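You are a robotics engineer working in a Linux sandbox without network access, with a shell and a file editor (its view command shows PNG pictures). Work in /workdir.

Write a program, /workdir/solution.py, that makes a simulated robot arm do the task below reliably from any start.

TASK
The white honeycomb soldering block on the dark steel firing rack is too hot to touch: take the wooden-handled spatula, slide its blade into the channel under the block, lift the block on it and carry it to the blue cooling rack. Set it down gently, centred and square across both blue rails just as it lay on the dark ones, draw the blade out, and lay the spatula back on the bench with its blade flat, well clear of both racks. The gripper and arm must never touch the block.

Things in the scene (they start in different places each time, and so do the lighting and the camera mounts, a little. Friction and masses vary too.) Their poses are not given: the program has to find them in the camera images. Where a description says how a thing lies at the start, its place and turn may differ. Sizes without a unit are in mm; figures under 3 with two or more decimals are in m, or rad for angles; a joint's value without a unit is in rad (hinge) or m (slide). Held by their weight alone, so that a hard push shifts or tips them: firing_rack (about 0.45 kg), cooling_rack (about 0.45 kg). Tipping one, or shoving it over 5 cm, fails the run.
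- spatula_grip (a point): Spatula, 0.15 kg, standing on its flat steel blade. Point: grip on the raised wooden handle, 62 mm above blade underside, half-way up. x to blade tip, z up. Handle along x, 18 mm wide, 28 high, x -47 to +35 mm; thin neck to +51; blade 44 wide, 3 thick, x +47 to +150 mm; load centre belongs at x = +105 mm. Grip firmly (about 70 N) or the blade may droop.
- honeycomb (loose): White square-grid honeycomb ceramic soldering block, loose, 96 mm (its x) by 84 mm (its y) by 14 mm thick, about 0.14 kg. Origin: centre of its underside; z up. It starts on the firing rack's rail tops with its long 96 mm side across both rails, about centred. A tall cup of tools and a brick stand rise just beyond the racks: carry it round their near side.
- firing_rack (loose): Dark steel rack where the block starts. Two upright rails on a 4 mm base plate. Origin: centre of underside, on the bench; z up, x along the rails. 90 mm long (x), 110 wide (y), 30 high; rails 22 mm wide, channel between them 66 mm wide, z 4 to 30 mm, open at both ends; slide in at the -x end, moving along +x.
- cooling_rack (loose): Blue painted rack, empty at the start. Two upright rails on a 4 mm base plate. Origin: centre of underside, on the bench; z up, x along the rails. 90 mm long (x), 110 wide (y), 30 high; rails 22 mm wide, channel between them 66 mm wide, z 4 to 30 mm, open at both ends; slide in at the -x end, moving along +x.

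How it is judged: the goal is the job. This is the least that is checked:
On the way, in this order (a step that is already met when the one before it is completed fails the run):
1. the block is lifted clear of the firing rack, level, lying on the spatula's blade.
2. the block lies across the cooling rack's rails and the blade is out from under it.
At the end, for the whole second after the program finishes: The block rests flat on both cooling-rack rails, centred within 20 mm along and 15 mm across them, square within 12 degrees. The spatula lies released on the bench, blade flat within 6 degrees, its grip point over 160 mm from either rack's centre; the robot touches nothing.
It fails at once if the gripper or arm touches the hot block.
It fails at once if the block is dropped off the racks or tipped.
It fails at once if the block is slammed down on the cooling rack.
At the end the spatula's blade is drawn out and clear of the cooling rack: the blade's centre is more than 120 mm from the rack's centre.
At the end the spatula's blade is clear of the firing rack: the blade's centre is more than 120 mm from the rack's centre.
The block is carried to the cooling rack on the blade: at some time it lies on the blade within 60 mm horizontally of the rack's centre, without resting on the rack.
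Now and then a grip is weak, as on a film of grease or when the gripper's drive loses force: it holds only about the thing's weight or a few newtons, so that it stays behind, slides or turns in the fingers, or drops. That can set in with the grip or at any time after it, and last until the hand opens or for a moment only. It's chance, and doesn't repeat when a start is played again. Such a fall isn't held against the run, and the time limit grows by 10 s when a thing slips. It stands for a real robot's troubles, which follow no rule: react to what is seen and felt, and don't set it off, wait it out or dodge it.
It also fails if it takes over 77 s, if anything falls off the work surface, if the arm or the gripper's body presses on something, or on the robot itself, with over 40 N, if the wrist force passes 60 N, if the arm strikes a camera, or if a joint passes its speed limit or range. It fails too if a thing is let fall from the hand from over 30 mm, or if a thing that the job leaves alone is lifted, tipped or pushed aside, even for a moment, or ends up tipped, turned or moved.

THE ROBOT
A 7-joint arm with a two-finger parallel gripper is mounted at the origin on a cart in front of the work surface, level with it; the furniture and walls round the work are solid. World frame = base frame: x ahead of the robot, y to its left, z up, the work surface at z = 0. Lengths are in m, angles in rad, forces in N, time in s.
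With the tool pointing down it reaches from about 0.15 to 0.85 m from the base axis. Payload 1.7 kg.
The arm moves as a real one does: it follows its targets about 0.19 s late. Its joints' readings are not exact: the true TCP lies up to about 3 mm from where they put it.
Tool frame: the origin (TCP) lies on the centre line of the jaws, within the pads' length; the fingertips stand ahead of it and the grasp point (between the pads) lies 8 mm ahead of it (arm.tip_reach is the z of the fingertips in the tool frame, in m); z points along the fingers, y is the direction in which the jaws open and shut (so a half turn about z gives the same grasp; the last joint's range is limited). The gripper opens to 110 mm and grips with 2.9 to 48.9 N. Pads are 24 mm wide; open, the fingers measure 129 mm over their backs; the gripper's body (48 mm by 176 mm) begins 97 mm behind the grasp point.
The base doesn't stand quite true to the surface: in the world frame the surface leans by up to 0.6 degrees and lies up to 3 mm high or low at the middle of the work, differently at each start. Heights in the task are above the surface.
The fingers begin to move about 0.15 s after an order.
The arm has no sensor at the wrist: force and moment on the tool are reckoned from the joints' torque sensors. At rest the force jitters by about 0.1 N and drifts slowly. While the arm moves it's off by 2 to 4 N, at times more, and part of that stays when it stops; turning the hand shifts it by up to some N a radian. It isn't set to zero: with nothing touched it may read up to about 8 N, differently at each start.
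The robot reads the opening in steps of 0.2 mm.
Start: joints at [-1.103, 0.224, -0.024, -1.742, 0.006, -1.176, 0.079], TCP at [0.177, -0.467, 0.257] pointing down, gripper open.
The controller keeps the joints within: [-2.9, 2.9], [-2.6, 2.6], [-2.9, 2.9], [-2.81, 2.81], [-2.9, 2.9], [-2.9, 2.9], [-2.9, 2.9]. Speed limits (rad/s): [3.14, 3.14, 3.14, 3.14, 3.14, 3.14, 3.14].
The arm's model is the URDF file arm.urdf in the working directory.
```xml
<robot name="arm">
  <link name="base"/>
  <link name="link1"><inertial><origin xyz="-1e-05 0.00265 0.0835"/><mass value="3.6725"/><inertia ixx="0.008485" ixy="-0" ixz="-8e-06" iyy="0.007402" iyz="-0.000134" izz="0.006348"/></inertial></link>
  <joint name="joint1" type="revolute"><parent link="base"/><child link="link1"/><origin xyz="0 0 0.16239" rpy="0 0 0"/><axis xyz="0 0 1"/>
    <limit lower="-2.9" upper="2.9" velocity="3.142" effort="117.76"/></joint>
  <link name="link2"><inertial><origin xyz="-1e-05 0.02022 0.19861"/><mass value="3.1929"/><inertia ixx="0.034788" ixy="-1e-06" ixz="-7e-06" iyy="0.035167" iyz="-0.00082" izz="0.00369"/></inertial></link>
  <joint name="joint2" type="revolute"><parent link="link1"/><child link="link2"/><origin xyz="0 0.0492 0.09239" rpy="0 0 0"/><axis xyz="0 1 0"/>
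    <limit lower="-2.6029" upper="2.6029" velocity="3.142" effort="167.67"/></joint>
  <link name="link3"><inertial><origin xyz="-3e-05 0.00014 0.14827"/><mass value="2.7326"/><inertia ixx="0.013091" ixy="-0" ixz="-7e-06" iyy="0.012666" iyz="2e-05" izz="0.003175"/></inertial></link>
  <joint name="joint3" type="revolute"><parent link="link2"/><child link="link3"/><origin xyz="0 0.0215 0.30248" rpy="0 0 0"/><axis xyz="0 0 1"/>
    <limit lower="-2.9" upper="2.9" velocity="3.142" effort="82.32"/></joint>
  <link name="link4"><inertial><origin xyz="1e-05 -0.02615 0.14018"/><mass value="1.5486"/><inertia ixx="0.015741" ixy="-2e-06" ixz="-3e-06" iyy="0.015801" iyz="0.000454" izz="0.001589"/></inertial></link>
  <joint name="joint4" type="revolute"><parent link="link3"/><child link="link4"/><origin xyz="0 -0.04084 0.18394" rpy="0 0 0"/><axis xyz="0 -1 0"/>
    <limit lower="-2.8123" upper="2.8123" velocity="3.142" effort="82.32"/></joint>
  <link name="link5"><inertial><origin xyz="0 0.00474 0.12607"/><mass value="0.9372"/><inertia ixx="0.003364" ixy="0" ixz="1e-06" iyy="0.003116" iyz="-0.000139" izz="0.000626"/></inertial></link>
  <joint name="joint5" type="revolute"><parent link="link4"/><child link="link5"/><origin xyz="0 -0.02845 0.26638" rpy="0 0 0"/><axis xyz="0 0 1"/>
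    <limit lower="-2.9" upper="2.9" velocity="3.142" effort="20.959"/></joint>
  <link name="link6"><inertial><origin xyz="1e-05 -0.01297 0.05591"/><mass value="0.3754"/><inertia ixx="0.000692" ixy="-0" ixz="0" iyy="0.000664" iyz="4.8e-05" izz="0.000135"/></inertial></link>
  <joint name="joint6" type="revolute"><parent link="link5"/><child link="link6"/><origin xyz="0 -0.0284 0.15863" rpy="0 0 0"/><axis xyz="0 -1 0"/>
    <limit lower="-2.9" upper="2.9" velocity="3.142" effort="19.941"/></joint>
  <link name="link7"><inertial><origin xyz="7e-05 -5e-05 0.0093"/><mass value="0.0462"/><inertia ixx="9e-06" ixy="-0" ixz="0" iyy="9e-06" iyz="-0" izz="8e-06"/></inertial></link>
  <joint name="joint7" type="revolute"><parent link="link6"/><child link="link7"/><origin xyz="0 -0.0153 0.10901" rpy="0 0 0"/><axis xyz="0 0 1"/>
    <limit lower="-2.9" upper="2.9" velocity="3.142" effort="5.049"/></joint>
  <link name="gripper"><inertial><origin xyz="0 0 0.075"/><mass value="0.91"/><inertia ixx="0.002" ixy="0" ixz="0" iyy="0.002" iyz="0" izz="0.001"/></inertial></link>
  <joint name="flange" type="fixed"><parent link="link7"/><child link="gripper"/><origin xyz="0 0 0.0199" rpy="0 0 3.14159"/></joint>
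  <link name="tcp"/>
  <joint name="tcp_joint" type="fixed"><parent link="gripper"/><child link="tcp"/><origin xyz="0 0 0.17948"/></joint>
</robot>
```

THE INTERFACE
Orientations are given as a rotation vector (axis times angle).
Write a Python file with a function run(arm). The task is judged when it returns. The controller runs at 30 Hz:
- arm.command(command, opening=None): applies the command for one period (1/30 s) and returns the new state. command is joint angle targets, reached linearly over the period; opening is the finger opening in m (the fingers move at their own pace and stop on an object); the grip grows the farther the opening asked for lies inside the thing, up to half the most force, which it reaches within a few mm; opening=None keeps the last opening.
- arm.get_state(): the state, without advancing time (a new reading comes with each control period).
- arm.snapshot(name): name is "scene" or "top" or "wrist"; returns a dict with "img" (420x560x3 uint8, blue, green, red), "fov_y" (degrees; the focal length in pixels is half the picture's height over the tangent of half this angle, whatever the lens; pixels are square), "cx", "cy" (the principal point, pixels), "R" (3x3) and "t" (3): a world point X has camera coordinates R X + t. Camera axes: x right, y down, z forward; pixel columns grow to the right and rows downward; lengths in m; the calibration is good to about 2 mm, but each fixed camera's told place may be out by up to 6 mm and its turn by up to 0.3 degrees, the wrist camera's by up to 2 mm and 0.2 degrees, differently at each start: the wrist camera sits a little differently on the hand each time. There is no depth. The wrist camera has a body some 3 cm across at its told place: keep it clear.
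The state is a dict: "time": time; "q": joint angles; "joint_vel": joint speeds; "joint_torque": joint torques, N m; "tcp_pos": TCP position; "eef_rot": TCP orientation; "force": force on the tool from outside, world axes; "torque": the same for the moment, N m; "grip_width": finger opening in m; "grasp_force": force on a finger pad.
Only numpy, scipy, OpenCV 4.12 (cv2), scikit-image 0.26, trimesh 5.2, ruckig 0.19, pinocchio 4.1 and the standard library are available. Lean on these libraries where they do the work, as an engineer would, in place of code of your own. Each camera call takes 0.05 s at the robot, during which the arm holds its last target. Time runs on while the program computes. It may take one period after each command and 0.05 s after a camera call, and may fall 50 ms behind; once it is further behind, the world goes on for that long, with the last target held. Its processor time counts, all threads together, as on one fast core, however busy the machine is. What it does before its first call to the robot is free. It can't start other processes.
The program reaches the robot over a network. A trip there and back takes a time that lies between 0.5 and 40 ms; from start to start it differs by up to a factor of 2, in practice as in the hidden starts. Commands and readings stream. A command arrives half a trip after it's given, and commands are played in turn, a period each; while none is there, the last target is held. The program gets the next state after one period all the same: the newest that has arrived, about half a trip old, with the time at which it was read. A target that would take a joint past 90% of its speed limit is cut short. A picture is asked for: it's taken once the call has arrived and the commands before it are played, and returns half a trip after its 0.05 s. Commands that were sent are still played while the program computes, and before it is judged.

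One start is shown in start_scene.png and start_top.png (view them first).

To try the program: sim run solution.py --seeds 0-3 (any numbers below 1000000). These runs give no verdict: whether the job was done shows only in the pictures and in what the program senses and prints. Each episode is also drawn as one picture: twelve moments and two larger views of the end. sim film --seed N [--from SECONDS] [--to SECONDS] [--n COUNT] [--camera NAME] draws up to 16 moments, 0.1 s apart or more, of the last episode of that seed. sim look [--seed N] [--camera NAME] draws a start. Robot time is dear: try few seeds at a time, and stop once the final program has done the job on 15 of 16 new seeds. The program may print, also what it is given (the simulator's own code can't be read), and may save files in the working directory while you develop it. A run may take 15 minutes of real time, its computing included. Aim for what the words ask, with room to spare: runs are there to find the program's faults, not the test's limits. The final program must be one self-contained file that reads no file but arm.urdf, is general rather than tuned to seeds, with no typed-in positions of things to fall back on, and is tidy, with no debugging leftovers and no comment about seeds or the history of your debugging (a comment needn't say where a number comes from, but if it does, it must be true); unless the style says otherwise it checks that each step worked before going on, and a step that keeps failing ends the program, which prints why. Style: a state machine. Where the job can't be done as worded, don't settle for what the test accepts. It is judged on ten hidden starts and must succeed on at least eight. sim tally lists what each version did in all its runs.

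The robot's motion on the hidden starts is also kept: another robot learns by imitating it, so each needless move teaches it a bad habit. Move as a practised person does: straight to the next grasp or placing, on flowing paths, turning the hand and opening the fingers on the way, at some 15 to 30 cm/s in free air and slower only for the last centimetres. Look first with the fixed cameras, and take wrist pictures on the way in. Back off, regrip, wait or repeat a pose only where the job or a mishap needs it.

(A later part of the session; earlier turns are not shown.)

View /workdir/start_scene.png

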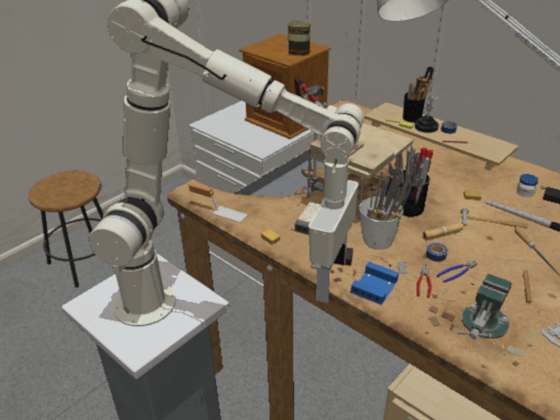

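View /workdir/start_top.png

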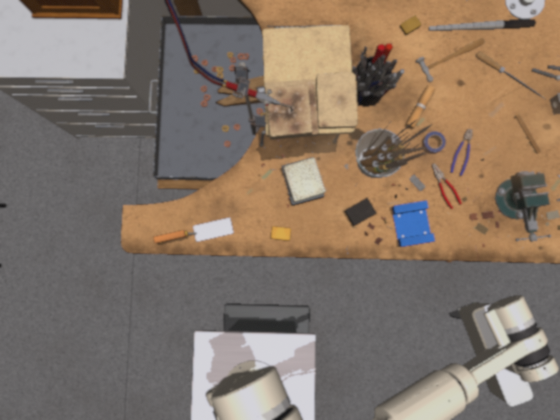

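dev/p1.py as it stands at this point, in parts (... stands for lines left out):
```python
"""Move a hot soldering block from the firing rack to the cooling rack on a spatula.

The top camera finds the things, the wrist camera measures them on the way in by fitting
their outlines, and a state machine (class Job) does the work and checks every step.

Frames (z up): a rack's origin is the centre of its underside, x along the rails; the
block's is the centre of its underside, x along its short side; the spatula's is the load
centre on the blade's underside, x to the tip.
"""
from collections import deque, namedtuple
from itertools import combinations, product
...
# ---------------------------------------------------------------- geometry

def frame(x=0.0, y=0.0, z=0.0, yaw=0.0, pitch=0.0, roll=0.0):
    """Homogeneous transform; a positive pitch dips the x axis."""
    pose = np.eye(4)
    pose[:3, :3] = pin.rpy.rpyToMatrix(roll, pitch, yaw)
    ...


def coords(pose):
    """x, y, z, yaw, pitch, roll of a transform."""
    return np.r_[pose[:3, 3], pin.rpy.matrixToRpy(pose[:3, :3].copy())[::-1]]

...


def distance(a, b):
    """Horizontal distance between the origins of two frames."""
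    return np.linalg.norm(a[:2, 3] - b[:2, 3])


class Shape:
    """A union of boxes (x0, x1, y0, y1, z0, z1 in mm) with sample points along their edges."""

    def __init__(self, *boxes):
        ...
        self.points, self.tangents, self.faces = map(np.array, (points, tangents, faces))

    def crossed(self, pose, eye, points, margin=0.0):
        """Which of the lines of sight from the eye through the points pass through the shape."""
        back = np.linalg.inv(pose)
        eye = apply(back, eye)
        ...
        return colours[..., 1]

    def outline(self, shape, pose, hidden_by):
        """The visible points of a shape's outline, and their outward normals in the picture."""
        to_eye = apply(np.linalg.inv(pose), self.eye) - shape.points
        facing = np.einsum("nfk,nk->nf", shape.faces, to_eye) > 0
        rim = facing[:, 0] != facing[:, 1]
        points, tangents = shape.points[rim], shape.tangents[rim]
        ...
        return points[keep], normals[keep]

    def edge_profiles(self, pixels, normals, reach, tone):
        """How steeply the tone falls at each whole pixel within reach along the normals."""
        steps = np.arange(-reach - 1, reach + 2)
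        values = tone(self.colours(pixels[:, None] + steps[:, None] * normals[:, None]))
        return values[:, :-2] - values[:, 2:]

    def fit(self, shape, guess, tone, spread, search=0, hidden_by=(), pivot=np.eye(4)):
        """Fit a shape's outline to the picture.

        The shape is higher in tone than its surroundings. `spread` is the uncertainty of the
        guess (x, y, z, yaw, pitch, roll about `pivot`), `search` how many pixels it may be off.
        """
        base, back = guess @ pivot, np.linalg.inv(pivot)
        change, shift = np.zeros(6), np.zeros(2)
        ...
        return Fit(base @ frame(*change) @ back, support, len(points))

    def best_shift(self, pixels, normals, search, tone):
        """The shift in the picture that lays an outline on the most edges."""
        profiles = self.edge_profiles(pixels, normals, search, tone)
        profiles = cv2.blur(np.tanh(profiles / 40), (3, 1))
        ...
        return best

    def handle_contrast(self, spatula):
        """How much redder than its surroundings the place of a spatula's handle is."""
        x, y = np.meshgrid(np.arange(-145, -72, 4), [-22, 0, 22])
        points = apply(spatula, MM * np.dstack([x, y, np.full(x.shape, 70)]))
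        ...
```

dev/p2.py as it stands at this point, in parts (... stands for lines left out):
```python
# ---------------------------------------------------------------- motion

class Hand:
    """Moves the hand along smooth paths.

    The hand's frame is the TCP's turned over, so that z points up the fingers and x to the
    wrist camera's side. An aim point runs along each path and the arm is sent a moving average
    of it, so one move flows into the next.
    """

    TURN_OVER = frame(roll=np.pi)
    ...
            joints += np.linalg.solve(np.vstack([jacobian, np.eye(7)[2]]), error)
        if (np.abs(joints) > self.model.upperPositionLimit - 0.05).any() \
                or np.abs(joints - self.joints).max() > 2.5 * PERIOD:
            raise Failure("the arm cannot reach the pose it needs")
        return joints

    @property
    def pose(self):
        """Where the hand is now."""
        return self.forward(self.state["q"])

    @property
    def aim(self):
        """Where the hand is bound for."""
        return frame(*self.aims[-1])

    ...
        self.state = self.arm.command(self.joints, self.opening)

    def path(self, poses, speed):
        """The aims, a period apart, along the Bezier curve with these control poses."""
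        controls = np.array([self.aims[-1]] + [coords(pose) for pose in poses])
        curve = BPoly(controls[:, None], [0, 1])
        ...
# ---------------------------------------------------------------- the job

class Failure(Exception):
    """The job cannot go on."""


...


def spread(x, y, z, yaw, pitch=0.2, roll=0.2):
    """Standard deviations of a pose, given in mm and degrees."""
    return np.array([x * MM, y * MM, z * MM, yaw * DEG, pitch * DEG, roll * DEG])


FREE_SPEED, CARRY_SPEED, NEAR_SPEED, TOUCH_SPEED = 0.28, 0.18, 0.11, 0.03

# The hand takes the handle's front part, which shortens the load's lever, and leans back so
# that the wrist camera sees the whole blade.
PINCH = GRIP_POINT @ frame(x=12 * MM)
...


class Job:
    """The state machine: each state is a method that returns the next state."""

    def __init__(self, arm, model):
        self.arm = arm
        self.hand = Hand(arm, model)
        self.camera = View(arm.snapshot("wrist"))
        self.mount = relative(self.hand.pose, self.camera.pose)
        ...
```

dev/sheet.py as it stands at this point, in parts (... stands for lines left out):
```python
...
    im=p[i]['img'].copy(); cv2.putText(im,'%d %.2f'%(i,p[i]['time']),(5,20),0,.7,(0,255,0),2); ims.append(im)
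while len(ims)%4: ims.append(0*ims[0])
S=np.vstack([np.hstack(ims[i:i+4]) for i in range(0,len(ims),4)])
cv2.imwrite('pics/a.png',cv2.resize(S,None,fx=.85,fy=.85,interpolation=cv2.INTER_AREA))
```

```bash
cd /workdir; cat > solution.py <<'E'
"""Move a hot soldering block from the firing rack to the cooling rack on a spatula.

The top camera finds the things, the wrist camera measures them on the way in by fitting
their outlines, and a state machine (class Job) does the work and checks every step.

Frames (z up): a rack's origin is the centre of its underside, x along the rails; the
block's is the centre of its underside, x along its short side; the spatula's is the load
centre on the blade's underside, x to the tip.
"""
from collections import Counter, deque
from itertools import combinations, product
from typing import NamedTuple

import cv2
import numpy as np
import pinocchio as pin
from scipy.interpolate import BPoly

MM = 1e-3
DEG = np.pi / 180
PERIOD = 1 / 30


class Failure(Exception):
    """The job cannot go on."""


class Mishap(Exception):
    """Something went wrong that setting the spatula down and taking it afresh may mend."""


# ---------------------------------------------------------------- geometry

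def frame(x=0.0, y=0.0, z=0.0, yaw=0.0, pitch=0.0, roll=0.0):
    """Homogeneous transform; a positive pitch dips the x axis."""
    pose = np.eye(4)
    pose[:3, :3] = pin.rpy.rpyToMatrix(roll, pitch, yaw)
    pose[:3, 3] = x, y, z
    return pose


def coords(pose):
    """x, y, z, yaw, pitch, roll of a transform."""
    return np.r_[pose[:3, 3], pin.rpy.matrixToRpy(pose[:3, :3].copy())[::-1]]


def levelled(pose):
    return frame(*coords(pose)[:4])


def raised(pose, height):
    return frame(z=height) @ pose


def relative(base, pose):
    return np.linalg.inv(base) @ pose


def apply(pose, points):
    return points @ pose[:3, :3].T + pose[:3, 3]


def distance(a, b):
    """Horizontal distance between the origins of two frames."""
    return np.linalg.norm(a[:2, 3] - b[:2, 3])


class Shape:
    """A union of boxes (x0, x1, y0, y1, z0, z1 in mm) with sample points along their edges."""

    def __init__(self, *boxes):
        self.boxes = MM * np.array(boxes, float).reshape(-1, 3, 2)
        points, tangents, faces = [], [], []
        axes = np.eye(3)
        for box, (a, b), (i, j) in product(self.boxes, combinations(range(3), 2),
                                           product((0, 1), repeat=2)):
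            along = 3 - a - b
            for s in np.arange(box[along, 0] + 2 * MM, box[along, 1] - 2 * MM, 2.5 * MM):
                points.append(s * axes[along] + box[a, i] * axes[a] + box[b, j] * axes[b])
                tangents.append(axes[along])
                faces.append([(2 * i - 1) * axes[a], (2 * j - 1) * axes[b]])
        self.points, self.tangents, self.faces = map(np.array, (points, tangents, faces))

    def crossed(self, pose, eye, points, margin=0.0):
        """Which of the lines of sight from the eye through the points pass through the shape."""
        back = np.linalg.inv(pose)
        eye = apply(back, eye)
        rays = apply(back, points) - eye + 1e-12
        slabs = (self.boxes + [-margin, margin] - eye[:, None]) / rays[:, None, :, None]
        enter, leave = slabs.min(3).max(2), slabs.max(3).min(2)
        return ((enter < leave) & (leave > 0)).any(1)


RACK = Shape((-45, 45, -55, -33, 0, 30), (-45, 45, 33, 55, 0, 30), (-45, 45, -33, 33, 0, 4))
BLOCK = Shape((-42, 42, -48, 48, 0, 14))
BLOCK_FACE = Shape((-42.6, 42.6, -48.6, 48.6, 14.3, 14.4))  # its top, as large as it looks
BLADE = Shape((-58, 45, -22, 22, 0, 3))
HANDLE = Shape((-152, -64, -9, 9, 48, 76), (-66, -52, -4, 4, 3, 60))
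FINGER = Shape((-14, 14, -8, 8, -21, 60), (-22, 22, -12, 12, 40, 100))

RACK_END, PLATE_TOP, RAIL_TOP = 45 * MM, 4 * MM, 30 * MM
BLADE_TIP, BLADE_LENGTH, BLADE_WIDTH, BLADE_THICKNESS = 45 * MM, 103 * MM, 44 * MM, 3 * MM
BLADE_CENTRE = frame(BLADE_TIP - BLADE_LENGTH / 2)
GRIP_POINT = frame(-105 * MM, 0, 62 * MM)
HANDLE_WIDTH = 18 * MM
LOADING_HEIGHT = RAIL_TOP - BLADE_THICKNESS  # here the blade meets a block that lies on the rails
CLUTTER_HEIGHT = 22 * MM


# ---------------------------------------------------------------- vision

def spread(x, y, z, yaw, pitch=0.2, roll=0.2):
    """Standard deviations of a pose, given in mm and degrees."""
    return np.array([x * MM, y * MM, z * MM, yaw * DEG, pitch * DEG, roll * DEG])


class Fit(NamedTuple):
    pose: np.ndarray
    matched: int  # outline points that lie on an edge in the picture
    visible: int

    @property
    def good(self):
        return self.matched >= max(10, 0.65 * self.visible)

    @property
    def merit(self):
        return self.matched / (self.visible + 10)


class View:
    """A calibrated picture in which known shapes can be measured."""

    def __init__(self, shot):
        self.image = shot["img"]
        self.size = np.array(self.image.shape[1::-1])
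        self.focal = self.size[1] / 2 / np.tan(shot["fov_y"] * DEG / 2)
        self.centre = np.array([shot["cx"], shot["cy"]])
        self.from_world = np.eye(4)
        self.from_world[:3, :3], self.from_world[:3, 3] = shot["R"], shot["t"]
        self.pose = np.linalg.inv(self.from_world)
        self.eye = self.pose[:3, 3]
        self.obstructions = []

        blue, _, red = self.image[::6, ::6].reshape(-1, 3).T + 1.0
        wood = (blue < 0.65 * red) & (red > 60)
        self.wood_ratio = np.median(blue[wood] / red[wood]) if wood.any() else 0.5
        blue, green, red = (plane.astype(np.float32) for plane in cv2.split(self.image))
        self.not_wood = blue - np.float32(self.wood_ratio) * red  # zero on wood, lit or shaded
        self.white = np.minimum(np.minimum(blue, green), red)

    def project(self, points):
        seen = apply(self.from_world, points)
        return self.centre + self.focal * seen[..., :2] / np.maximum(seen[..., 2:], MM)

    @staticmethod
    def sample(image, pixels):
        return cv2.remap(image, pixels.astype(np.float32), None, cv2.INTER_LINEAR)

    def fit_rack(self, guess, doubt, search, hidden_by=()):
        return self.fit(RACK, [self.not_wood], guess, doubt, search, hidden_by)

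    def fit_block(self, guess, doubt, search, hidden_by=()):
        without_grid = cv2.morphologyEx(self.white, cv2.MORPH_CLOSE, np.ones((3, 3)))
        return self.fit(BLOCK_FACE, [without_grid], guess, doubt, search, hidden_by)

    def fit_blade(self, guess, doubt, search, hidden_by=(), pivot=np.eye(4)):
        return self.fit(BLADE, [self.not_wood, self.white], guess, doubt, search,
                        [(HANDLE, guess), *hidden_by], pivot)

    def fit(self, shape, tones, guess, doubt, search, hidden_by, pivot=np.eye(4)):
        """Fit a shape's outline to the picture.

        The shape is brighter than its surroundings in one of the images `tones`. `doubt` is the
        spread of the guess about `pivot`, and `search` how many pixels the outline may be off.
        """
        base, back = guess @ pivot, np.linalg.inv(pivot)

        def posed(change):
            return base @ frame(*change) @ back

        change = np.zeros(6)
        for turn, reach in enumerate((5, 3, 2)):
            points, normals = self.outline(shape, posed(change), hidden_by)
            if len(points) < 8:
                return Fit(guess, 0, len(points))
            pixels = self.project(apply(posed(change), points))
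            shift = self.best_shift(tones, pixels, normals, search) if turn == 0 else np.zeros(2)
            misses, is_edge = self.nearest_edges(tones, pixels + shift, normals, reach)
            offsets = misses + normals @ shift
            slopes = np.stack([
                np.sum(normals * (self.project(apply(posed(change + nudge), points)) - pixels), 1)
                for nudge in 1e-5 * np.eye(6)], 1) / 1e-5
            for scale in (reach, 1.5, 0.7, 0.7):
                weighted = slopes.T * is_edge / (4 * (1 + (misses / scale) ** 2) ** 2)
                step = np.linalg.solve(weighted @ slopes + np.diag(doubt ** -2),
                                       weighted @ offsets - change / doubt ** 2)
                misses = offsets - slopes @ step
            change += step
        return Fit(posed(change), np.sum(is_edge & (np.abs(misses) < 1.5)), len(points))

    def outline(self, shape, pose, hidden_by):
        """The visible points of a shape's outline, and their outward normals in the picture."""
        to_eye = apply(np.linalg.inv(pose), self.eye) - shape.points
        facing = np.einsum("nfk,nk->nf", shape.faces, to_eye) > 0
        rim = facing[:, 0] != facing[:, 1]
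        points, tangents = shape.points[rim], shape.tangents[rim]
        outward = np.cross(tangents, to_eye[rim])
        outward *= np.sign(np.einsum("nfk,nk->n", shape.faces[rim], outward))[:, None]
        outward /= np.linalg.norm(outward, axis=1, keepdims=True) + 1e-12
        world, beside = apply(pose, points), apply(pose, points + 1.5 * MM * outward)
        pixels = self.project(world)
        along = self.project(apply(pose, points + MM * tangents)) - pixels
        normals = along[:, ::-1] * [1, -1] / (np.linalg.norm(along, axis=1, keepdims=True) + 1e-9)
        normals *= np.sign(np.sum(normals * (self.project(beside) - pixels), 1))[:, None]
        keep = ((pixels > 4) & (pixels < self.size - 5)).all(1)
        keep &= ~shape.crossed(pose, self.eye, beside)
        for other, other_pose in (*self.obstructions, *hidden_by):
            keep &= ~other.crossed(other_pose, self.eye, world, 1.5 * MM)
        return points[keep], normals[keep]

    def falls(self, tones, pixels, normals, reach):
        """How steeply the tone falls at each whole pixel within reach along the normals."""
        lines = pixels[:, None] + np.arange(-reach - 1, reach + 2)[:, None] * normals[:, None]
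        values = np.array([self.sample(tone, lines) for tone in tones])
        return (values[..., :-2] - values[..., 2:]).max(0)

    def best_shift(self, tones, pixels, normals, search):
        """The shift in the picture that lays an outline on the most edges."""
        strength = cv2.blur(np.tanh(self.falls(tones, pixels, normals, search) / 60), (3, 1))
        shifts = np.mgrid[-search:search + 1:2, -search:search + 1:2].reshape(2, -1).T
        shifts = shifts[np.linalg.norm(shifts, axis=1) <= search]
        columns = np.rint(shifts @ normals.T).astype(int) + search
        return shifts[strength[np.arange(len(pixels)), columns].sum(1).argmax()]

    def nearest_edges(self, tones, pixels, normals, reach):
        """How far along each normal the steepest fall lies, and whether it is a real edge."""
        falls = self.falls(tones, pixels, normals, reach + 1)
        peak = falls[:, 1:-1].argmax(1) + 1
        before, top, after = (falls[np.arange(len(peak)), peak + k] for k in (-1, 0, 1))
        is_edge = (top > 14) & (top >= before) & (top >= after)
        fraction = (after - before) / np.maximum(2 * (2 * top - before - after), 1e-3)
        return peak - reach - 1 + fraction * is_edge, is_edge


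class BenchMap:
    """A picture redrawn as a map of the space in front of the robot."""

    CELL = 4 * MM
    XY = np.moveaxis(np.mgrid[0.25:0.71:CELL, -0.62:0.50:CELL], 0, -1)

    def __init__(self, view):
        self.view = view
        odd = ~self.masks(CLUTTER_HEIGHT / 2)["wood"]
        self.occupied = cv2.morphologyEx(odd.astype(np.uint8), cv2.MORPH_OPEN, np.ones((3, 3))) > 0

    def colours(self, points):
        return np.moveaxis(View.sample(self.view.image, self.view.project(points)) + 1.0, -1, 0)

    def masks(self, height):
        blue, green, red = self.colours(np.insert(self.XY, 2, height, axis=2))
        tint = blue / red / self.view.wood_ratio
        wood, is_blue = (tint > 0.68) & (tint < 1.35), blue > 1.6 * red
        pale = (tint >= 1.35) & ~is_blue & (green > 0.7 * np.median(green[wood]))
        return {"wood": wood, "blue": is_blue, "pale": pale}

    def cells_in(self, pose):
        """The x and y of every cell in a level frame."""
        return np.moveaxis((self.XY - pose[:2, 3]) @ pose[:2, :2], -1, 0)

    def stencil(self, length, width, yaw):
        """For the cells round a rectangle, how far outside it they lie."""
        u, v = np.mgrid[-22:23, -22:23] * self.CELL
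        c, s = np.cos(yaw), np.sin(yaw)
        return np.maximum(abs(c * u + s * v) - length / 2, abs(c * v - s * u) - width / 2)

    def find(self, colour, length, width, height):
        """The two poses, a half turn apart, of a free-standing rectangle of a colour; or none."""
        mask = self.masks(height)[colour].astype(np.float32)
        best = (0.5,)
        for yaw in np.arange(0, 180, 6) * DEG:
            outside = self.stencil(length, width, yaw)
            body, ring = outside < 0, (outside > 2 * MM) & (outside < 16 * MM)
            kernel = (body / body.sum() - ring / ring.sum()).astype(np.float32)
            _, score, _, (column, row) = cv2.minMaxLoc(cv2.filter2D(mask, -1, kernel))
            best = max(best, (score, *self.XY[row, column], yaw))
        if len(best) == 1:
            return []
        _, x, y, yaw = best
        return [frame(x, y, 0, heading) for heading in (yaw, yaw - np.pi)]

    def find_spatula(self):
        blades = self.find("pale", BLADE_LENGTH, BLADE_WIDTH, BLADE_THICKNESS)
        poses = [blade @ np.linalg.inv(BLADE_CENTRE) for blade in blades]
        return max(poses, key=self.handle_contrast, default=None)

    def handle_contrast(self, spatula):
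        """How much redder than its surroundings the place of a spatula's handle is."""
        x, y = np.meshgrid(np.arange(-145, -72, 4), [-22, 0, 22])
        _, green, red = self.colours(apply(spatula, MM * np.dstack([x, y, np.full(x.shape, 70)])))
        left, middle, right = np.median(red / green, axis=1)
        return middle - max(left, right)

    def forget_spatula(self, spatula):
        x, y = self.cells_in(spatula)
        self.occupied[(x > -130 * MM) & (x < 55 * MM) & (abs(y) < 32 * MM)] = False

    def near_edge(self, a, b):
        """The x of the bench's near edge between two places."""
        between = (self.XY[0, :, 1] - a[1, 3]) * (self.XY[0, :, 1] - b[1, 3]) <= 0
        return self.XY[np.argmax(self.occupied[:, between].mean(1) < 0.5), 0, 0]

    def free_run(self, rack, longest):
        """How far the bench is free in line with a rack's channel, before its mouth."""
        x, y = self.cells_in(rack)
        before = -x - RACK_END
        in_the_way = self.occupied & (before > 16 * MM) & (abs(y) < BLADE_WIDTH / 2 + 8 * MM)
        return np.min(before[in_the_way], initial=longest)

    def free_spot(self, spatula, width, keep_off):
        """The nearest place to lay the blade down, by preference straight back from where it is.

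        The handle stays away from the poses `keep_off`.
        """
        footprint = self.stencil(BLADE_LENGTH, width, coords(spatula)[3]) < 8 * MM
        blocked = cv2.dilate(self.occupied.astype(np.uint8), footprint.astype(np.uint8)) > 0
        x, y = self.cells_in(spatula @ BLADE_CENTRE)
        for pose in keep_off:
            offset = relative(spatula @ GRIP_POINT, pose)
            blocked |= np.hypot(x - offset[0, 3], y - offset[1, 3]) < 110 * MM
        cost = np.where(blocked, np.inf, np.hypot(np.maximum(-x, 4 * x), 2.5 * y))
        best = np.unravel_index(cost.argmin(), cost.shape)
        return spatula @ frame(x[best], y[best])


# ---------------------------------------------------------------- motion

class Hand:
    """Moves the hand along smooth paths.

    The hand's frame is the TCP's turned over, so that z points up the fingers and x to the
    wrist camera's side. An aim runs along each path and the arm is sent a moving average of it,
    so one move flows into the next.
    """

    TURN_OVER = frame(roll=np.pi)
    WINDOW = np.hanning(14)[1:-1] / np.hanning(14).sum()
    METRES_PER_UNIT = np.array([1, 1, 1, 0.25, 0.25, 0.25])

    def __init__(self, arm, model):
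        self.arm, self.model, self.data = arm, model, model.createData()
        self.tcp = model.getFrameId("tcp")
        self.state = arm.get_state()
        self.joints = np.array(self.state["q"])
        self.elbow = self.joints[2]
        self.opening = None
        self.force_baseline = np.array(self.state["force"])
        self.aims = deque([coords(self.pose)] * len(self.WINDOW), len(self.WINDOW))

    def forward(self, joints):
        pin.framesForwardKinematics(self.model, self.data, np.asarray(joints))
        return self.data.oMf[self.tcp].homogeneous @ self.TURN_OVER

    def inverse(self, pose):
        joints = self.joints.copy()
        for _ in range(3):
            now = self.forward(joints)
            error = np.r_[pose[:3, 3] - now[:3, 3], pin.log3(pose[:3, :3] @ now[:3, :3].T),
                          self.elbow - joints[2]]
            jacobian = pin.computeFrameJacobian(self.model, self.data, joints, self.tcp,
                                                pin.LOCAL_WORLD_ALIGNED)
            joints += np.linalg.solve(np.vstack([jacobian, np.eye(7)[2]]), error)
        in_range = np.abs(joints) < self.model.upperPositionLimit - 0.05
        slow_enough = np.abs(joints - self.joints) < 0.8 * self.model.velocityLimit * PERIOD
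        if not (in_range & slow_enough).all():
            raise Failure("the arm cannot reach the pose it needs")
        return joints

    @property
    def pose(self):
        """Where the hand is now."""
        return self.forward(self.state["q"])

    @property
    def aim(self):
        """Where the hand is bound for."""
        return frame(*self.aims[-1])

    @property
    def push(self):
        """The size of any fresh force on the hand."""
        return np.linalg.norm(self.state["force"] - self.force_baseline)

    def is_within(self, tolerance):
        miss = (coords(self.pose) - self.aims[-1]) * self.METRES_PER_UNIT
        return np.linalg.norm(miss) < tolerance

    def path(self, poses, speed):
        """The aims, a period apart, along the Bezier curve with these control poses."""
        controls = np.array([self.aims[-1]] + [coords(pose) for pose in poses])
        curve = BPoly(controls[:, None], [0, 1])
        u = np.linspace(0, 1, 60)
        lengths = np.linalg.norm(np.diff(curve(u), axis=0) * self.METRES_PER_UNIT, axis=1)
        along = np.r_[0, np.cumsum(lengths)]
        count = max(1, round(along[-1] / (speed * PERIOD)))
        return curve(np.interp(np.linspace(0, along[-1], count + 1)[1:], along, u))

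    def step(self, aim=None):
        self.aims.append(self.aims[-1] if aim is None else aim)
        self.joints = self.inverse(frame(*(self.WINDOW @ np.array(self.aims))))
        self.state = self.arm.command(self.joints, self.opening)
        self.force_baseline += 0.02 * (self.state["force"] - self.force_baseline)

    def halt(self, yielding=False):
        """Drop the rest of the path; if yielding, also what the arm has yet to catch up."""
        if yielding:
            self.joints = np.array(self.state["q"])
        self.aims.extend([coords(self.forward(self.joints))] * len(self.WINDOW))


class Scoop:
    """The blade's way in and out of a channel.

    It slides in tip down, so that its heel clears whatever lies `gap` before the mouth, and
    levels off once the heel is past. Slope and height leave equal room to that obstacle, to the
    block above and to the plate below.
    """

    LONGEST_GAP = 105 * MM
    LEVEL_HEIGHT = (PLATE_TOP + LOADING_HEIGHT) / 2

    def __init__(self, gap, obstacle_height):
        self.depth = min(BLADE_LENGTH + 10 * MM - gap, 75 * MM)
        play, excess = LOADING_HEIGHT - PLATE_TOP, obstacle_height - LOADING_HEIGHT
        room = (play * gap - excess * self.depth) / (2 * (gap + self.depth))
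        self.pitch = np.arctan((excess + 2 * room) / gap)
        self.mouth_height = LOADING_HEIGHT - room

    def sloping(self, rack, depth):
        """The spatula on the slope, with its tip `depth` past the mouth."""
        mouth = rack @ frame(-RACK_END, 0, self.mouth_height, pitch=self.pitch)
        return mouth @ frame(depth - BLADE_TIP)

    def gate(self, rack):
        return raised(self.sloping(rack, -45 * MM), 14 * MM)

    def mouth(self, rack):
        return self.sloping(rack, -22 * MM)

    def bend(self, rack):
        return self.sloping(rack, self.depth)


# ---------------------------------------------------------------- the job

FREE_SPEED, CARRY_SPEED, NEAR_SPEED, TOUCH_SPEED = 0.28, 0.2, 0.11, 0.03

# The hand takes the handle's front part, which shortens the load's lever, and leans back so
# that the wrist camera sees the whole blade.
PINCH = GRIP_POINT @ frame(x=12 * MM)
GRASP = PINCH @ frame(pitch=-25 * DEG) @ frame(z=2 * MM)
READY_OPENING = 46 * MM
FIRM_GRIP = 15.0  # N
BUMP = 14.0  # N

CARRY_HEIGHT = 42 * MM
TRAVEL_HEIGHT = 60 * MM
VIEWING_HEIGHT = 90 * MM
LANE_INSET = 90 * MM  # from the bench's near edge
MOST_VISITS = 6


class Job:
    """The state machine: each state is a method that returns the next state.

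    look > reach > survey > take > approach > scoop > lift > carry > lower > withdraw >
    put_back > verify. A mishap leads to recover, and from there back to survey.
    """

    def __init__(self, arm, model):
        self.arm = arm
        self.hand = Hand(arm, model)
        self.wrist = View(arm.snapshot("wrist"))
        self.mount = relative(self.hand.pose, self.wrist.pose)
        self.bench = None
        self.at = {}  # poses of "spatula", "block", "firing" and "cooling"
        self.unsure = {"spatula", "block", "cooling"}  # yet to be measured by the wrist camera
        self.scoops = {}
        self.lane = None
        self.home = None  # where the spatula is laid back
        self.source = "firing"  # the rack the block lies on or was last lifted from
        self.holding = False
        self.held = self.first_held = np.linalg.inv(GRASP)  # the spatula in the hand's frame
        self.load = None  # the block in the spatula's frame, while it lies on the blade
        self.cue = None  # (condition, action): done once, on the move

    def run(self):
        visits = Counter()
        state = self.look
        while state:
            visits[state] += 1
            if visits[state] > MOST_VISITS:
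                raise Failure(f"the step '{state.__name__}' keeps failing")
            try:
                state = state()
            except Mishap as mishap:
                print(f"{self.hand.state['time']:.1f} s, {state.__name__}: {mishap}")
                state = self.recover

    # ---- moving; poses are those of the spatula, held or as it would be held

    @property
    def spatula_now(self):
        return self.hand.pose @ self.held

    @property
    def spatula_aim(self):
        return self.hand.aim @ self.held

    def tick(self, aim=None):
        self.hand.step(aim)
        if self.hand.push > BUMP:
            self.hand.halt(yielding=True)
            raise Mishap("the hand met resistance")
        if self.holding and not self.grip_is_firm():
            raise Mishap("the grip gave way")
        if self.cue and self.cue[0]():
            action, self.cue = self.cue[1], None
            action()

    def move(self, *poses, speed):
        to_hand = np.linalg.inv(self.held)
        for aim in self.hand.path([pose @ to_hand for pose in poses], speed):
            self.tick(aim)

    def wait(self, done, seconds=1.5):
        for _ in range(round(seconds / PERIOD)):
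            if done():
                break
            self.tick()
        return done()

    def arrive(self, tolerance):
        self.wait(lambda: self.hand.is_within(tolerance))

    def let_go(self):
        """Open the fingers and lift them off the handle."""
        self.holding = False
        self.hand.opening = READY_OPENING
        if not self.wait(lambda: self.hand.state["grip_width"] > HANDLE_WIDTH + 6 * MM):
            raise Failure("the fingers do not open")
        self.held = np.linalg.inv(GRASP)
        self.move(raised(self.spatula_aim, 60 * MM), speed=CARRY_SPEED)

    # ---- sensing

    def handle_in_fingers(self):
        return abs(self.hand.state["grip_width"] - HANDLE_WIDTH) < 3 * MM

    def grip_is_firm(self):
        return self.handle_in_fingers() and self.hand.state["grasp_force"] > FIRM_GRIP

    def wrist_view(self):
        """A wrist picture, and the hand's pose when it was taken."""
        view = View(self.arm.snapshot("wrist"))
        hand = view.pose @ np.linalg.inv(self.mount)
        side = self.hand.state["grip_width"] / 2 + 6 * MM
        view.obstructions = [(FINGER, hand @ frame(y=y)) for y in (-side, side)]
        return view, hand

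    def in_sight(self):
        """An unmeasured thing that the wrist camera now has a clear view of, if any."""
        camera = self.hand.pose @ self.mount
        for name in sorted(self.unsure):
            x, y, z = relative(camera, self.at[name])[:3, 3]
            column, row = self.wrist.centre + self.wrist.focal * np.array([x, y]) / z
            if 100 < column < 460 and 60 < row < (290 if name == "spatula" else 190):
                return name
        return None

    def measure_in_passing(self):
        self.measure(self.in_sight(), self.wrist_view()[0])
        self.cue = self.in_sight, self.measure_in_passing

    def measure(self, name, view, doubt=spread(15, 15, 5, 6), offsets=(0,)):
        """Refine a thing's pose, trying each offset along its x axis as a guess."""
        block = [(BLOCK, self.at["block"])]
        fitter, hidden_by = {"block": (view.fit_block, []), "cooling": (view.fit_rack, block),
                             "spatula": (view.fit_blade, block)}[name]
        fit = max((fitter(self.at[name] @ frame(x), doubt, 28, hidden_by) for x in offsets),
                  key=lambda fit: fit.merit)
        if fit.good:
            self.at[name] = fit.pose if name == "spatula" else levelled(fit.pose)
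            self.unsure.discard(name)
            if name == "block":
                self.measure_rack_under_block(view)
        return fit.good

    def rack_under_block(self):
        for name in ("firing", "cooling"):
            x, y, z = relative(self.at[name], self.at["block"])[:3, 3]
            if np.hypot(x, y) < 45 * MM and abs(z - RAIL_TOP) < 15 * MM:
                return name
        return None

    def measure_rack_under_block(self, view):
        name = self.rack_under_block()
        if name:
            centred = raised(self.at["block"], -RAIL_TOP)
            unmoved = raised(self.at[name], centred[2, 3] - self.at[name][2, 3])
            fit = max((view.fit_rack(guess, spread(3, 3, 0.3, 2), 6, [(BLOCK, self.at["block"])])
                       for guess in (centred, unmoved)), key=lambda fit: fit.merit)
            self.at[name] = levelled(fit.pose) if fit.good else centred
            self.unsure.discard(name)

    def check_blade(self):
        """See that the spatula still sits in the fingers as it did; returns what wrist_view does."""
        view, hand = self.wrist_view()
        spatula = hand @ self.held
        block = self.at["block"] if self.load is None else spatula @ self.load
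        fit = view.fit_blade(spatula, spread(1, 1, 1, 0.5, 2), 12, [(BLOCK, block)], PINCH)
        held = relative(hand, fit.pose)
        if not fit.good or np.linalg.norm((held - self.first_held)[:3, 3]) > 4 * MM:
            raise Mishap("the spatula has shifted in the fingers")
        self.held = held
        return view, hand

    def check_block(self):
        """Check the blade and measure the block above it; returns its pose on the spatula."""
        view, hand = self.check_blade()
        spatula = hand @ self.held
        guess = self.at["block"] if self.load is None else spatula @ self.load
        fit = view.fit_block(guess, spread(5, 5, 5, 3, 0.5, 0.5), 24)
        if not fit.good:
            raise Mishap("the block is not where it should be")
        self.at["block"] = fit.pose
        return relative(spatula, fit.pose)

    def check_load(self):
        load = self.check_block()
        if not self.can_carry(load) or abs(load[2, 3] - BLADE_THICKNESS) > 4 * MM:
            raise Mishap("the block does not lie on the blade")
        self.load = load

    @staticmethod
    def can_carry(load):
        return -16 * MM < load[0, 3] < 38 * MM and abs(load[1, 3]) < 18 * MM

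    def block_is_placed(self):
        x, y, _, yaw, _, _ = np.abs(coords(relative(self.at["cooling"], self.at["block"])))
        return self.rack_under_block() == "cooling" and x < 12 * MM and y < 9 * MM and yaw < 8 * DEG

    def blade_is_in(self, name):
        x, y, z = relative(self.at[name], self.spatula_now)[:3, 3]
        return -75 * MM < x < 30 * MM and abs(y) < 15 * MM and z < RAIL_TOP

    def clear_of_racks(self, spatula, margin):
        return all(distance(spatula @ BLADE_CENTRE, self.at[name]) > 120 * MM + margin
                   and distance(spatula @ GRIP_POINT, self.at[name]) > 160 * MM + margin
                   for name in ("firing", "cooling"))

    # ---- states

    def look(self):
        """Find everything in the top picture and plan the ways in and out of the channels."""
        self.bench = bench = BenchMap(View(self.arm.snapshot("top")))
        spatula = bench.find_spatula()
        found = {"firing": bench.find("pale", 84 * MM, 96 * MM, 44 * MM),
                 "cooling": bench.find("blue", 90 * MM, 110 * MM, 20 * MM)}
        if spatula is None or not all(found.values()):
            return self.look
        racks = {name: max(poses, key=lambda pose: pose[:3, 0] @ spatula[:3, 0])
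                 for name, poses in found.items()}
        self.at = {"spatula": spatula, "block": raised(racks["firing"], RAIL_TOP), **racks}
        bench.forget_spatula(spatula)
        self.lane = bench.near_edge(*racks.values()) + LANE_INSET
        for name, other in (("firing", "cooling"), ("cooling", "firing")):
            gap = bench.free_run(racks[name], Scoop.LONGEST_GAP)
            is_rack = distance(racks[name] @ frame(-RACK_END - gap), racks[other]) < 100 * MM
            self.scoops[name] = Scoop(gap, RAIL_TOP if is_rack else CLUTTER_HEIGHT)
        return self.reach

    def reach(self):
        """Swing over the racks to the spatula, measuring all three on the way."""
        spatula = self.at["spatula"]
        racks = sorted((self.at["firing"], self.at["cooling"]),
                       key=lambda rack: -distance(rack, spatula))
        over = [frame(rack[0, 3] - 0.04, rack[1, 3] - 0.08, 0.14, coords(spatula)[3])
                for rack in racks]
        self.cue = self.in_sight, self.measure_in_passing
        self.move(*over, spatula @ frame(15 * MM, 0, 70 * MM), speed=FREE_SPEED)
        self.hand.opening = READY_OPENING
        self.wait(lambda: "spatula" not in self.unsure, 0.5)
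        self.cue = None
        return self.survey

    def survey(self):
        """Go and look at whatever is still unmeasured."""
        for name in ("block", "cooling", "spatula"):
            if name in self.unsure and not self.inspect(name):
                raise Failure(f"cannot make out the {name} where it should be")
        if self.home is None:
            self.home = levelled(self.at["spatula"])
            while not self.clear_of_racks(self.home, 45 * MM):
                self.home = self.home @ frame(-5 * MM)
        on_blade = self.can_carry(relative(self.at["spatula"], self.at["block"]))
        if not (self.rack_under_block() or on_blade):
            raise Failure("the block has fallen where the blade cannot get under it")
        if self.block_is_placed() and self.spatula_is_put_away():
            return None
        return self.take

    def inspect(self, name):
        """Measure a thing from above, from higher up and searching wider if need be."""
        offsets = np.array([0, -20, 20, -40, 40]) * MM
        for height in (VIEWING_HEIGHT, 2 * VIEWING_HEIGHT):
            x, y, _, yaw, _, _ = coords(self.at[name])
            self.move(frame(min(x, self.lane + 50 * MM), y, height, yaw), speed=FREE_SPEED)
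            self.arrive(8 * MM)
            view, _ = self.wrist_view()
            if self.measure(name, view, spread(15, 15, 8, 8), offsets):
                return True
            if name == "spatula":
                found = BenchMap(view).find_spatula()
                self.at[name] = self.at[name] if found is None else found
            if self.measure(name, view, spread(15, 15, 15, 10, 10, 10), offsets):
                return True
        return False

    def spatula_is_put_away(self):
        spatula = self.at["spatula"]
        is_flat = spatula[2, 2] > np.cos(3 * DEG) and abs(spatula[2, 3] - self.home[2, 3]) < 8 * MM
        return is_flat and self.clear_of_racks(spatula, 25 * MM)

    def take(self):
        """Come down on the handle and grip it."""
        spatula = self.at["spatula"]
        self.move(raised(spatula, 50 * MM), raised(spatula, 15 * MM), speed=CARRY_SPEED)
        self.move(spatula, speed=NEAR_SPEED)
        self.arrive(12 * MM)
        self.hand.opening = 0.0
        if not self.wait(self.grip_is_firm, 0.9):
            raise Mishap("no firm grip on the handle")
        self.holding = True
        view, hand = self.wrist_view()
        fit = view.fit_blade(hand @ self.held, spread(4, 2, 2, 1, 1), 16,
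                             [(BLOCK, self.at["block"])], PINCH)
        if not fit.good:
            raise Mishap("the blade is not in front of the fingers")
        self.held = self.first_held = relative(hand, fit.pose)
        self.at["spatula"] = fit.pose

        rack = self.rack_under_block()
        if rack is None:
            return self.lift
        self.source = rack
        if self.block_is_placed():
            return self.withdraw if self.blade_is_in(rack) else self.put_back
        return self.scoop if self.blade_is_in(rack) else self.approach

    def pick_up(self):
        """Start up from the bench, checking on the move that the spatula comes along."""
        start = self.spatula_aim
        self.cue = lambda: self.spatula_now[2, 3] > start[2, 3] + 12 * MM, self.check_blade
        self.move(raised(start, 35 * MM), speed=0.15)
        return raised(start, TRAVEL_HEIGHT + 10 * MM)

    def approach(self):
        """Bring the blade's tip into the mouth of the channel under the block."""
        rack, way = self.at[self.source], self.scoops[self.source]
        self.move(self.pick_up(), way.gate(rack), speed=FREE_SPEED)
        self.move(way.mouth(rack), speed=NEAR_SPEED)
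        if self.cue:
            self.wait(lambda: self.cue is None)
        self.cue = (lambda: distance(self.spatula_now, way.gate(rack)) < 15 * MM, self.check_blade)
        self.move(way.bend(rack), speed=NEAR_SPEED)
        return self.scoop

    def scoop(self):
        """Level the blade under the block's centre."""
        rack = self.at[self.source]
        along = relative(rack, self.at["block"])[0, 3]
        self.move(rack @ frame(along, 0, Scoop.LEVEL_HEIGHT), speed=NEAR_SPEED)
        self.arrive(5 * MM)
        if not self.can_carry(self.check_block()):
            raise Mishap("the blade is not under the block")
        return self.lift

    def lift(self):
        """Raise the blade until it carries the block clear of the rails."""
        start, block = levelled(self.spatula_aim), self.at["block"]
        x, y, _, yaw, _, _ = coords(relative(start, block))
        gap = block[2, 3] - BLADE_THICKNESS - start[2, 3]
        top = self.at[self.source][2, 3] + CARRY_HEIGHT
        if gap > 4 * MM:
            self.move(raised(start, gap - 4 * MM), speed=0.07)
        self.load = frame(x, y, BLADE_THICKNESS, yaw)
        self.move(raised(start, gap + 2 * MM), speed=TOUCH_SPEED)
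        self.move(raised(start, top - start[2, 3]), speed=0.07)
        self.arrive(7 * MM)
        self.check_load()
        return self.carry

    def placing_pose(self, height):
        """The spatula's pose that centres its load on the cooling rack, as the channel allows."""
        x, y, _, yaw, _, _ = coords(np.linalg.inv(self.load))
        return self.at["cooling"] @ frame(x, np.clip(y, -5 * MM, 5 * MM), height,
                                          np.clip(yaw, -3 * DEG, 3 * DEG))

    def carry(self):
        """Carry the block to above the cooling rack, round the near side of the bench."""
        goal = self.placing_pose(CARRY_HEIGHT)
        start, end = coords(self.spatula_aim), coords(goal)
        controls = [start + share * (end - start) for share in (0.2, 0.8)]
        if distance(self.spatula_aim, goal) > 80 * MM:
            for control in controls:
                control[0] = min(control[0], self.lane)
            self.cue = lambda: distance(self.spatula_now, goal) < 130 * MM, self.check_load
        self.move(*(frame(*control) for control in controls), goal, speed=CARRY_SPEED)
        return self.lower

    def lower(self):
        """Let the block down on the rails and see that it stays there."""
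        self.move(self.placing_pose(LOADING_HEIGHT + 8 * MM), speed=0.05)
        self.move(self.placing_pose(LOADING_HEIGHT - 4 * MM), speed=TOUCH_SPEED)
        self.move(self.placing_pose(Scoop.LEVEL_HEIGHT), speed=0.06)
        self.arrive(4 * MM)
        self.at["block"] = self.at["cooling"] @ frame(z=RAIL_TOP)
        self.load, self.source = None, "cooling"
        if self.check_block()[2, 3] < BLADE_THICKNESS + 3 * MM:
            raise Mishap("the block did not come to rest on the rails")
        return self.withdraw if self.block_is_placed() else self.scoop

    def withdraw(self):
        """Draw the blade out of the channel."""
        rack, way = self.at["cooling"], self.scoops["cooling"]
        if self.spatula_aim[2, 3] < rack[2, 3] + Scoop.LEVEL_HEIGHT - 3 * MM:
            self.move(raised(self.spatula_aim, Scoop.LEVEL_HEIGHT - PLATE_TOP), speed=0.06)
        self.move(way.bend(rack), speed=NEAR_SPEED)
        self.move(way.mouth(rack), speed=0.15)
        self.move(way.gate(rack), speed=0.15)
        self.check_blade()
        return self.put_back

    def put_back(self):
        """Lay the spatula on the bench and let go."""
        on_bench = self.spatula_aim[2, 3] < self.home[2, 3] + 15 * MM
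        rise = self.pick_up() if on_bench else raised(self.spatula_aim @ frame(-30 * MM), 20 * MM)
        self.move(rise, raised(self.home, TRAVEL_HEIGHT), raised(self.home, 20 * MM),
                  speed=FREE_SPEED)
        self.move(raised(self.home, 6 * MM), speed=0.07)
        self.check_blade()
        self.move(self.home, speed=TOUCH_SPEED)
        self.arrive(2 * MM)
        self.at["spatula"] = self.home
        self.let_go()
        return self.verify

    def verify(self):
        """See that the spatula lies flat and that the block has stayed on the cooling rack."""
        self.arrive(3 * MM)
        self.unsure.add("spatula")
        self.measure("spatula", self.wrist_view()[0], spread(10, 10, 3, 5, 2, 2))
        top = View(self.arm.snapshot("top"))
        block = top.fit_block(self.at["block"], spread(10, 10, 1, 5), 8)
        rack = self.bench.view.fit_rack(self.at["cooling"], spread(10, 10, 1, 5), 8)
        if not block.good or distance(block.pose, rack.pose) > 12 * MM:
            self.unsure.add("block")
        return self.survey

    def recover(self):
        """Stop, set the spatula down if the fingers still have it, and let go."""
        self.cue, self.holding = None, False
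        self.hand.halt()
        self.held = self.first_held
        spatula = levelled(self.spatula_aim)
        if self.handle_in_fingers():
            spatula = self.resting_place(spatula)
            self.set_down(spatula)
        self.at["spatula"] = spatula
        self.unsure.add("spatula")
        if self.load is not None:
            self.at["block"] = spatula @ self.load
            for name in ("firing", "cooling"):
                if distance(spatula, self.at[name]) < 40 * MM:
                    self.at["block"][2, 3] = self.at[name][2, 3] + RAIL_TOP
            self.load = None
        self.unsure |= {name for name in ("block", "cooling")
                        if distance(spatula @ BLADE_CENTRE, self.at[name]) < 135 * MM}
        self.let_go()
        return self.survey

    def resting_place(self, spatula):
        """Where a loose spatula can stand: in the channel it is at, or else on free bench."""
        loaded = self.load is not None
        for name in ("firing", "cooling"):
            if self.blade_is_in(name) or loaded and distance(spatula, self.at[name]) < 45 * MM:
                return self.at[name] @ frame(z=PLATE_TOP)
        height = spatula[2, 3] - self.home[2, 3]
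        if height < 5 * MM:
            return spatula
        # A blade that has swung down has its tip further back, and should go flat about the tip.
        reach, drop = BLADE_TIP - PINCH[0, 3], PINCH[2, 3]
        swung_reach = np.sqrt(max(reach ** 2 + drop ** 2 - (drop + height) ** 2, 0))
        below = raised(spatula, -height) @ frame(swung_reach - reach)
        if loaded:
            return self.bench.free_spot(below, 96 * MM, [])
        return self.bench.free_spot(below, BLADE_WIDTH, [self.at["block"]])

    def set_down(self, place):
        """Lower the hand until the blade lies nearly flat at a place, or meets resistance."""
        height = self.spatula_aim[2, 3] - place[2, 3]
        try:
            if height > 25 * MM:
                self.move(raised(place, height), raised(place, 25 * MM), speed=NEAR_SPEED)
            elif distance(self.spatula_aim, place) > 15 * MM:
                self.move(raised(place, height), speed=NEAR_SPEED)
            self.move(raised(place, 2 * MM), speed=TOUCH_SPEED)
            self.arrive(2 * MM)
        except Mishap:
            self.hand.force_baseline = np.array(self.hand.state["force"])


def run(arm):
    try:
        Job(arm, pin.buildModelFromUrdf("arm.urdf")).run()
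        print("Done: the block is on the cooling rack and the spatula is back on the bench.")
    except Failure as failure:
        print(f"Stopped: {failure}.")
E
cat > dev/rec.py <<'E'


# ---- development harness
import pickle as _pk, time as _t, os as _os
def _f(p): c=coords(p); return '[%.1f %.1f %.1f | %.1f %.1f %.1f]'%(*(c[:3]*1e3),*(c[3:]/DEG))
_J={}; _OUT=[]
def _say(*a): _OUT.append(' '.join(map(str,a)))
class _Rec:
    def __init__(s, arm): s.arm=arm; s.log=[]; s.pics=[]; s.t0=None
    def get_state(s): return s.arm.get_state()
    def command(s,q,opening=None):
        j=_J.get('j')
        if FAULT and opening==0.0:
            now=s.log[-1]['time']
            if s.t0 is None and _J['state']==FAULT[0] and now-_J['t']>=FAULT[1]: s.t0=now; print('   FAULT at %.2f'%now)
            if s.t0 is not None and s.t0>0 and now-s.t0<FAULT[2]: opening=FAULT[3]
        elif s.t0: s.t0=-1
        st=s.arm.command(q,opening); s.log.append(dict(st,qc=np.array(q),op=opening,state=_J.get('state'),held=j.held if j else None,load=j.load if j else None,at=dict(j.at) if j else None,holding=j.holding if j else None)); return st
    def snapshot(s,n):
        c=s.arm.snapshot(n); s.pics.append(dict(c,name=n,time=s.arm.get_state()['time'])); _J['n']=len(s.pics)-1; return c
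def _wrap_state(n):
    f=getattr(Job,n)
    def g(self):
        _J.update(j=self,state=n,t=self.hand.state['time']); _say('%.2f %s'%(self.hand.state['time'],n)); return f(self)
    g.__name__=n; setattr(Job,n,g)
for _n in 'look reach survey take approach scoop lift carry lower withdraw put_back verify recover'.split(): _wrap_state(_n)
_fit=View.fit
def _fit2(self,shape,*a,**k):
    f=_fit(self,shape,*a,**k); _say('    pic',_J['n'],{id(RACK):'rack',id(BLADE):'blade'}.get(id(shape),'block'),_f(f.pose),f.matched,'/',f.visible); 
    _J['minq']=min(_J.get('minq',1),f.matched/max(f.visible,1)) if not (shape is RACK and _J['state']=='reach' and a[3]==6) else _J.get('minq',1)
    return f
View.fit=_fit2
_cb=Job.check_block
def _cb2(self):
    r=_cb(self); j=self; _say('      rel',_f(r),'drift',_f(relative(j.first_held,j.held)))
    if _J['state'] in('scoop','lower'):
        rk=j.at[j.source]; _J[_J['state']]=_f(relative(rk,j.at['block']))
    if _J['state']=='lift': _J['lift']=_f(r)
    return r
Job.check_block=_cb2
_run=run
def run(arm):
    r=_Rec(arm)
    try: _run(r)
    finally:
        n=f'data/r_{_t.time_ns()//1000%10**9}'; j=_J['j']
        _pk.dump((r.log,r.pics),open(n+'.pkl','wb')); open(n+'.txt','w').write('\n'.join(_OUT)+'\n')
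        print(n,'minq %.2f'%_J.get('minq',0),{k:'d%.0f p%.1f m%.1f'%(s.depth*1e3,s.pitch/DEG,s.mouth_height*1e3) for k,s in j.scoops.items()})
        print('on firing',_J.get('scoop'),'load',_J.get('lift'),'on cooling',_J.get('lower'))
E
cat > dev/go.sh <<'E'
#!/bin/bash
# go.sh SEEDS [FAULT]
cd /workdir; (cat solution.py; echo "FAULT=${2:-None}"; cat dev/rec.py) > dev/rec_solution.py; sim run dev/rec_solution.py --seeds $1
E
chmod +x dev/go.sh
cat > dev/t5.py <<'E'
import sys; sys.path.insert(0,'.')
from solution import *
import pickle,glob
ims=[]
for f in sorted(glob.glob('data/s_*')):
    sh=pickle.load(open(f,'rb'))['top']
    class A:
        def snapshot(s,n): return sh
    j=Job.__new__(Job); j.arm=A(); j.scoops={}; j.look()
    print(round(j.lane,3),{k:'d%.0f p%.1f m%.1f'%(s.depth*1e3,s.pitch/DEG,s.mouth_height*1e3) for k,s in j.scoops.items()})
    ims.append(cv2.resize(np.uint8(j.bench.occupied[::-1,::-1]*200),None,fx=2,fy=2,interpolation=0))
cv2.imwrite('pics/a.png',np.vstack([np.hstack(ims[i:i+2]) for i in range(0,12,2)]))
E
python3 dev/t5.py
```

View /workdir/pics/a.png

```text
0.44 {'firing': 'd8 p9.1 m16.1', 'cooling': 'd8 p9.1 m16.1'}
0.444 {'firing': 'd8 p9.1 m16.1', 'cooling': 'd8 p9.1 m16.1'}
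0.448 {'firing': 'd8 p9.1 m16.1', 'cooling': 'd8 p9.1 m16.1'}
0.444 {'firing': 'd8 p9.1 m16.1', 'cooling': 'd8 p9.1 m16.1'}
0.436 {'firing': 'd8 p9.1 m16.1', 'cooling': 'd8 p9.1 m16.1'}
0.44 {'firing': 'd8 p9.1 m16.1', 'cooling': 'd8 p9.1 m16.1'}
0.444 {'firing': 'd8 p9.1 m16.1', 'cooling': 'd8 p9.1 m16.1'}
0.444 {'firing': 'd8 p9.1 m16.1', 'cooling': 'd8 p9.1 m16.1'}
0.448 {'firing': 'd25 p13.0 m18.3', 'cooling': 'd8 p9.1 m16.1'}
0.44 {'firing': 'd8 p9.1 m16.1', 'cooling': 'd8 p9.1 m16.1'}
0.44 {'firing': 'd45 p9.1 m19.1', 'cooling': 'd8 p9.1 m16.1'}
0.436 {'firing': 'd8 p9.1 m16.1', 'cooling': 'd8 p9.1 m16.1'}
```

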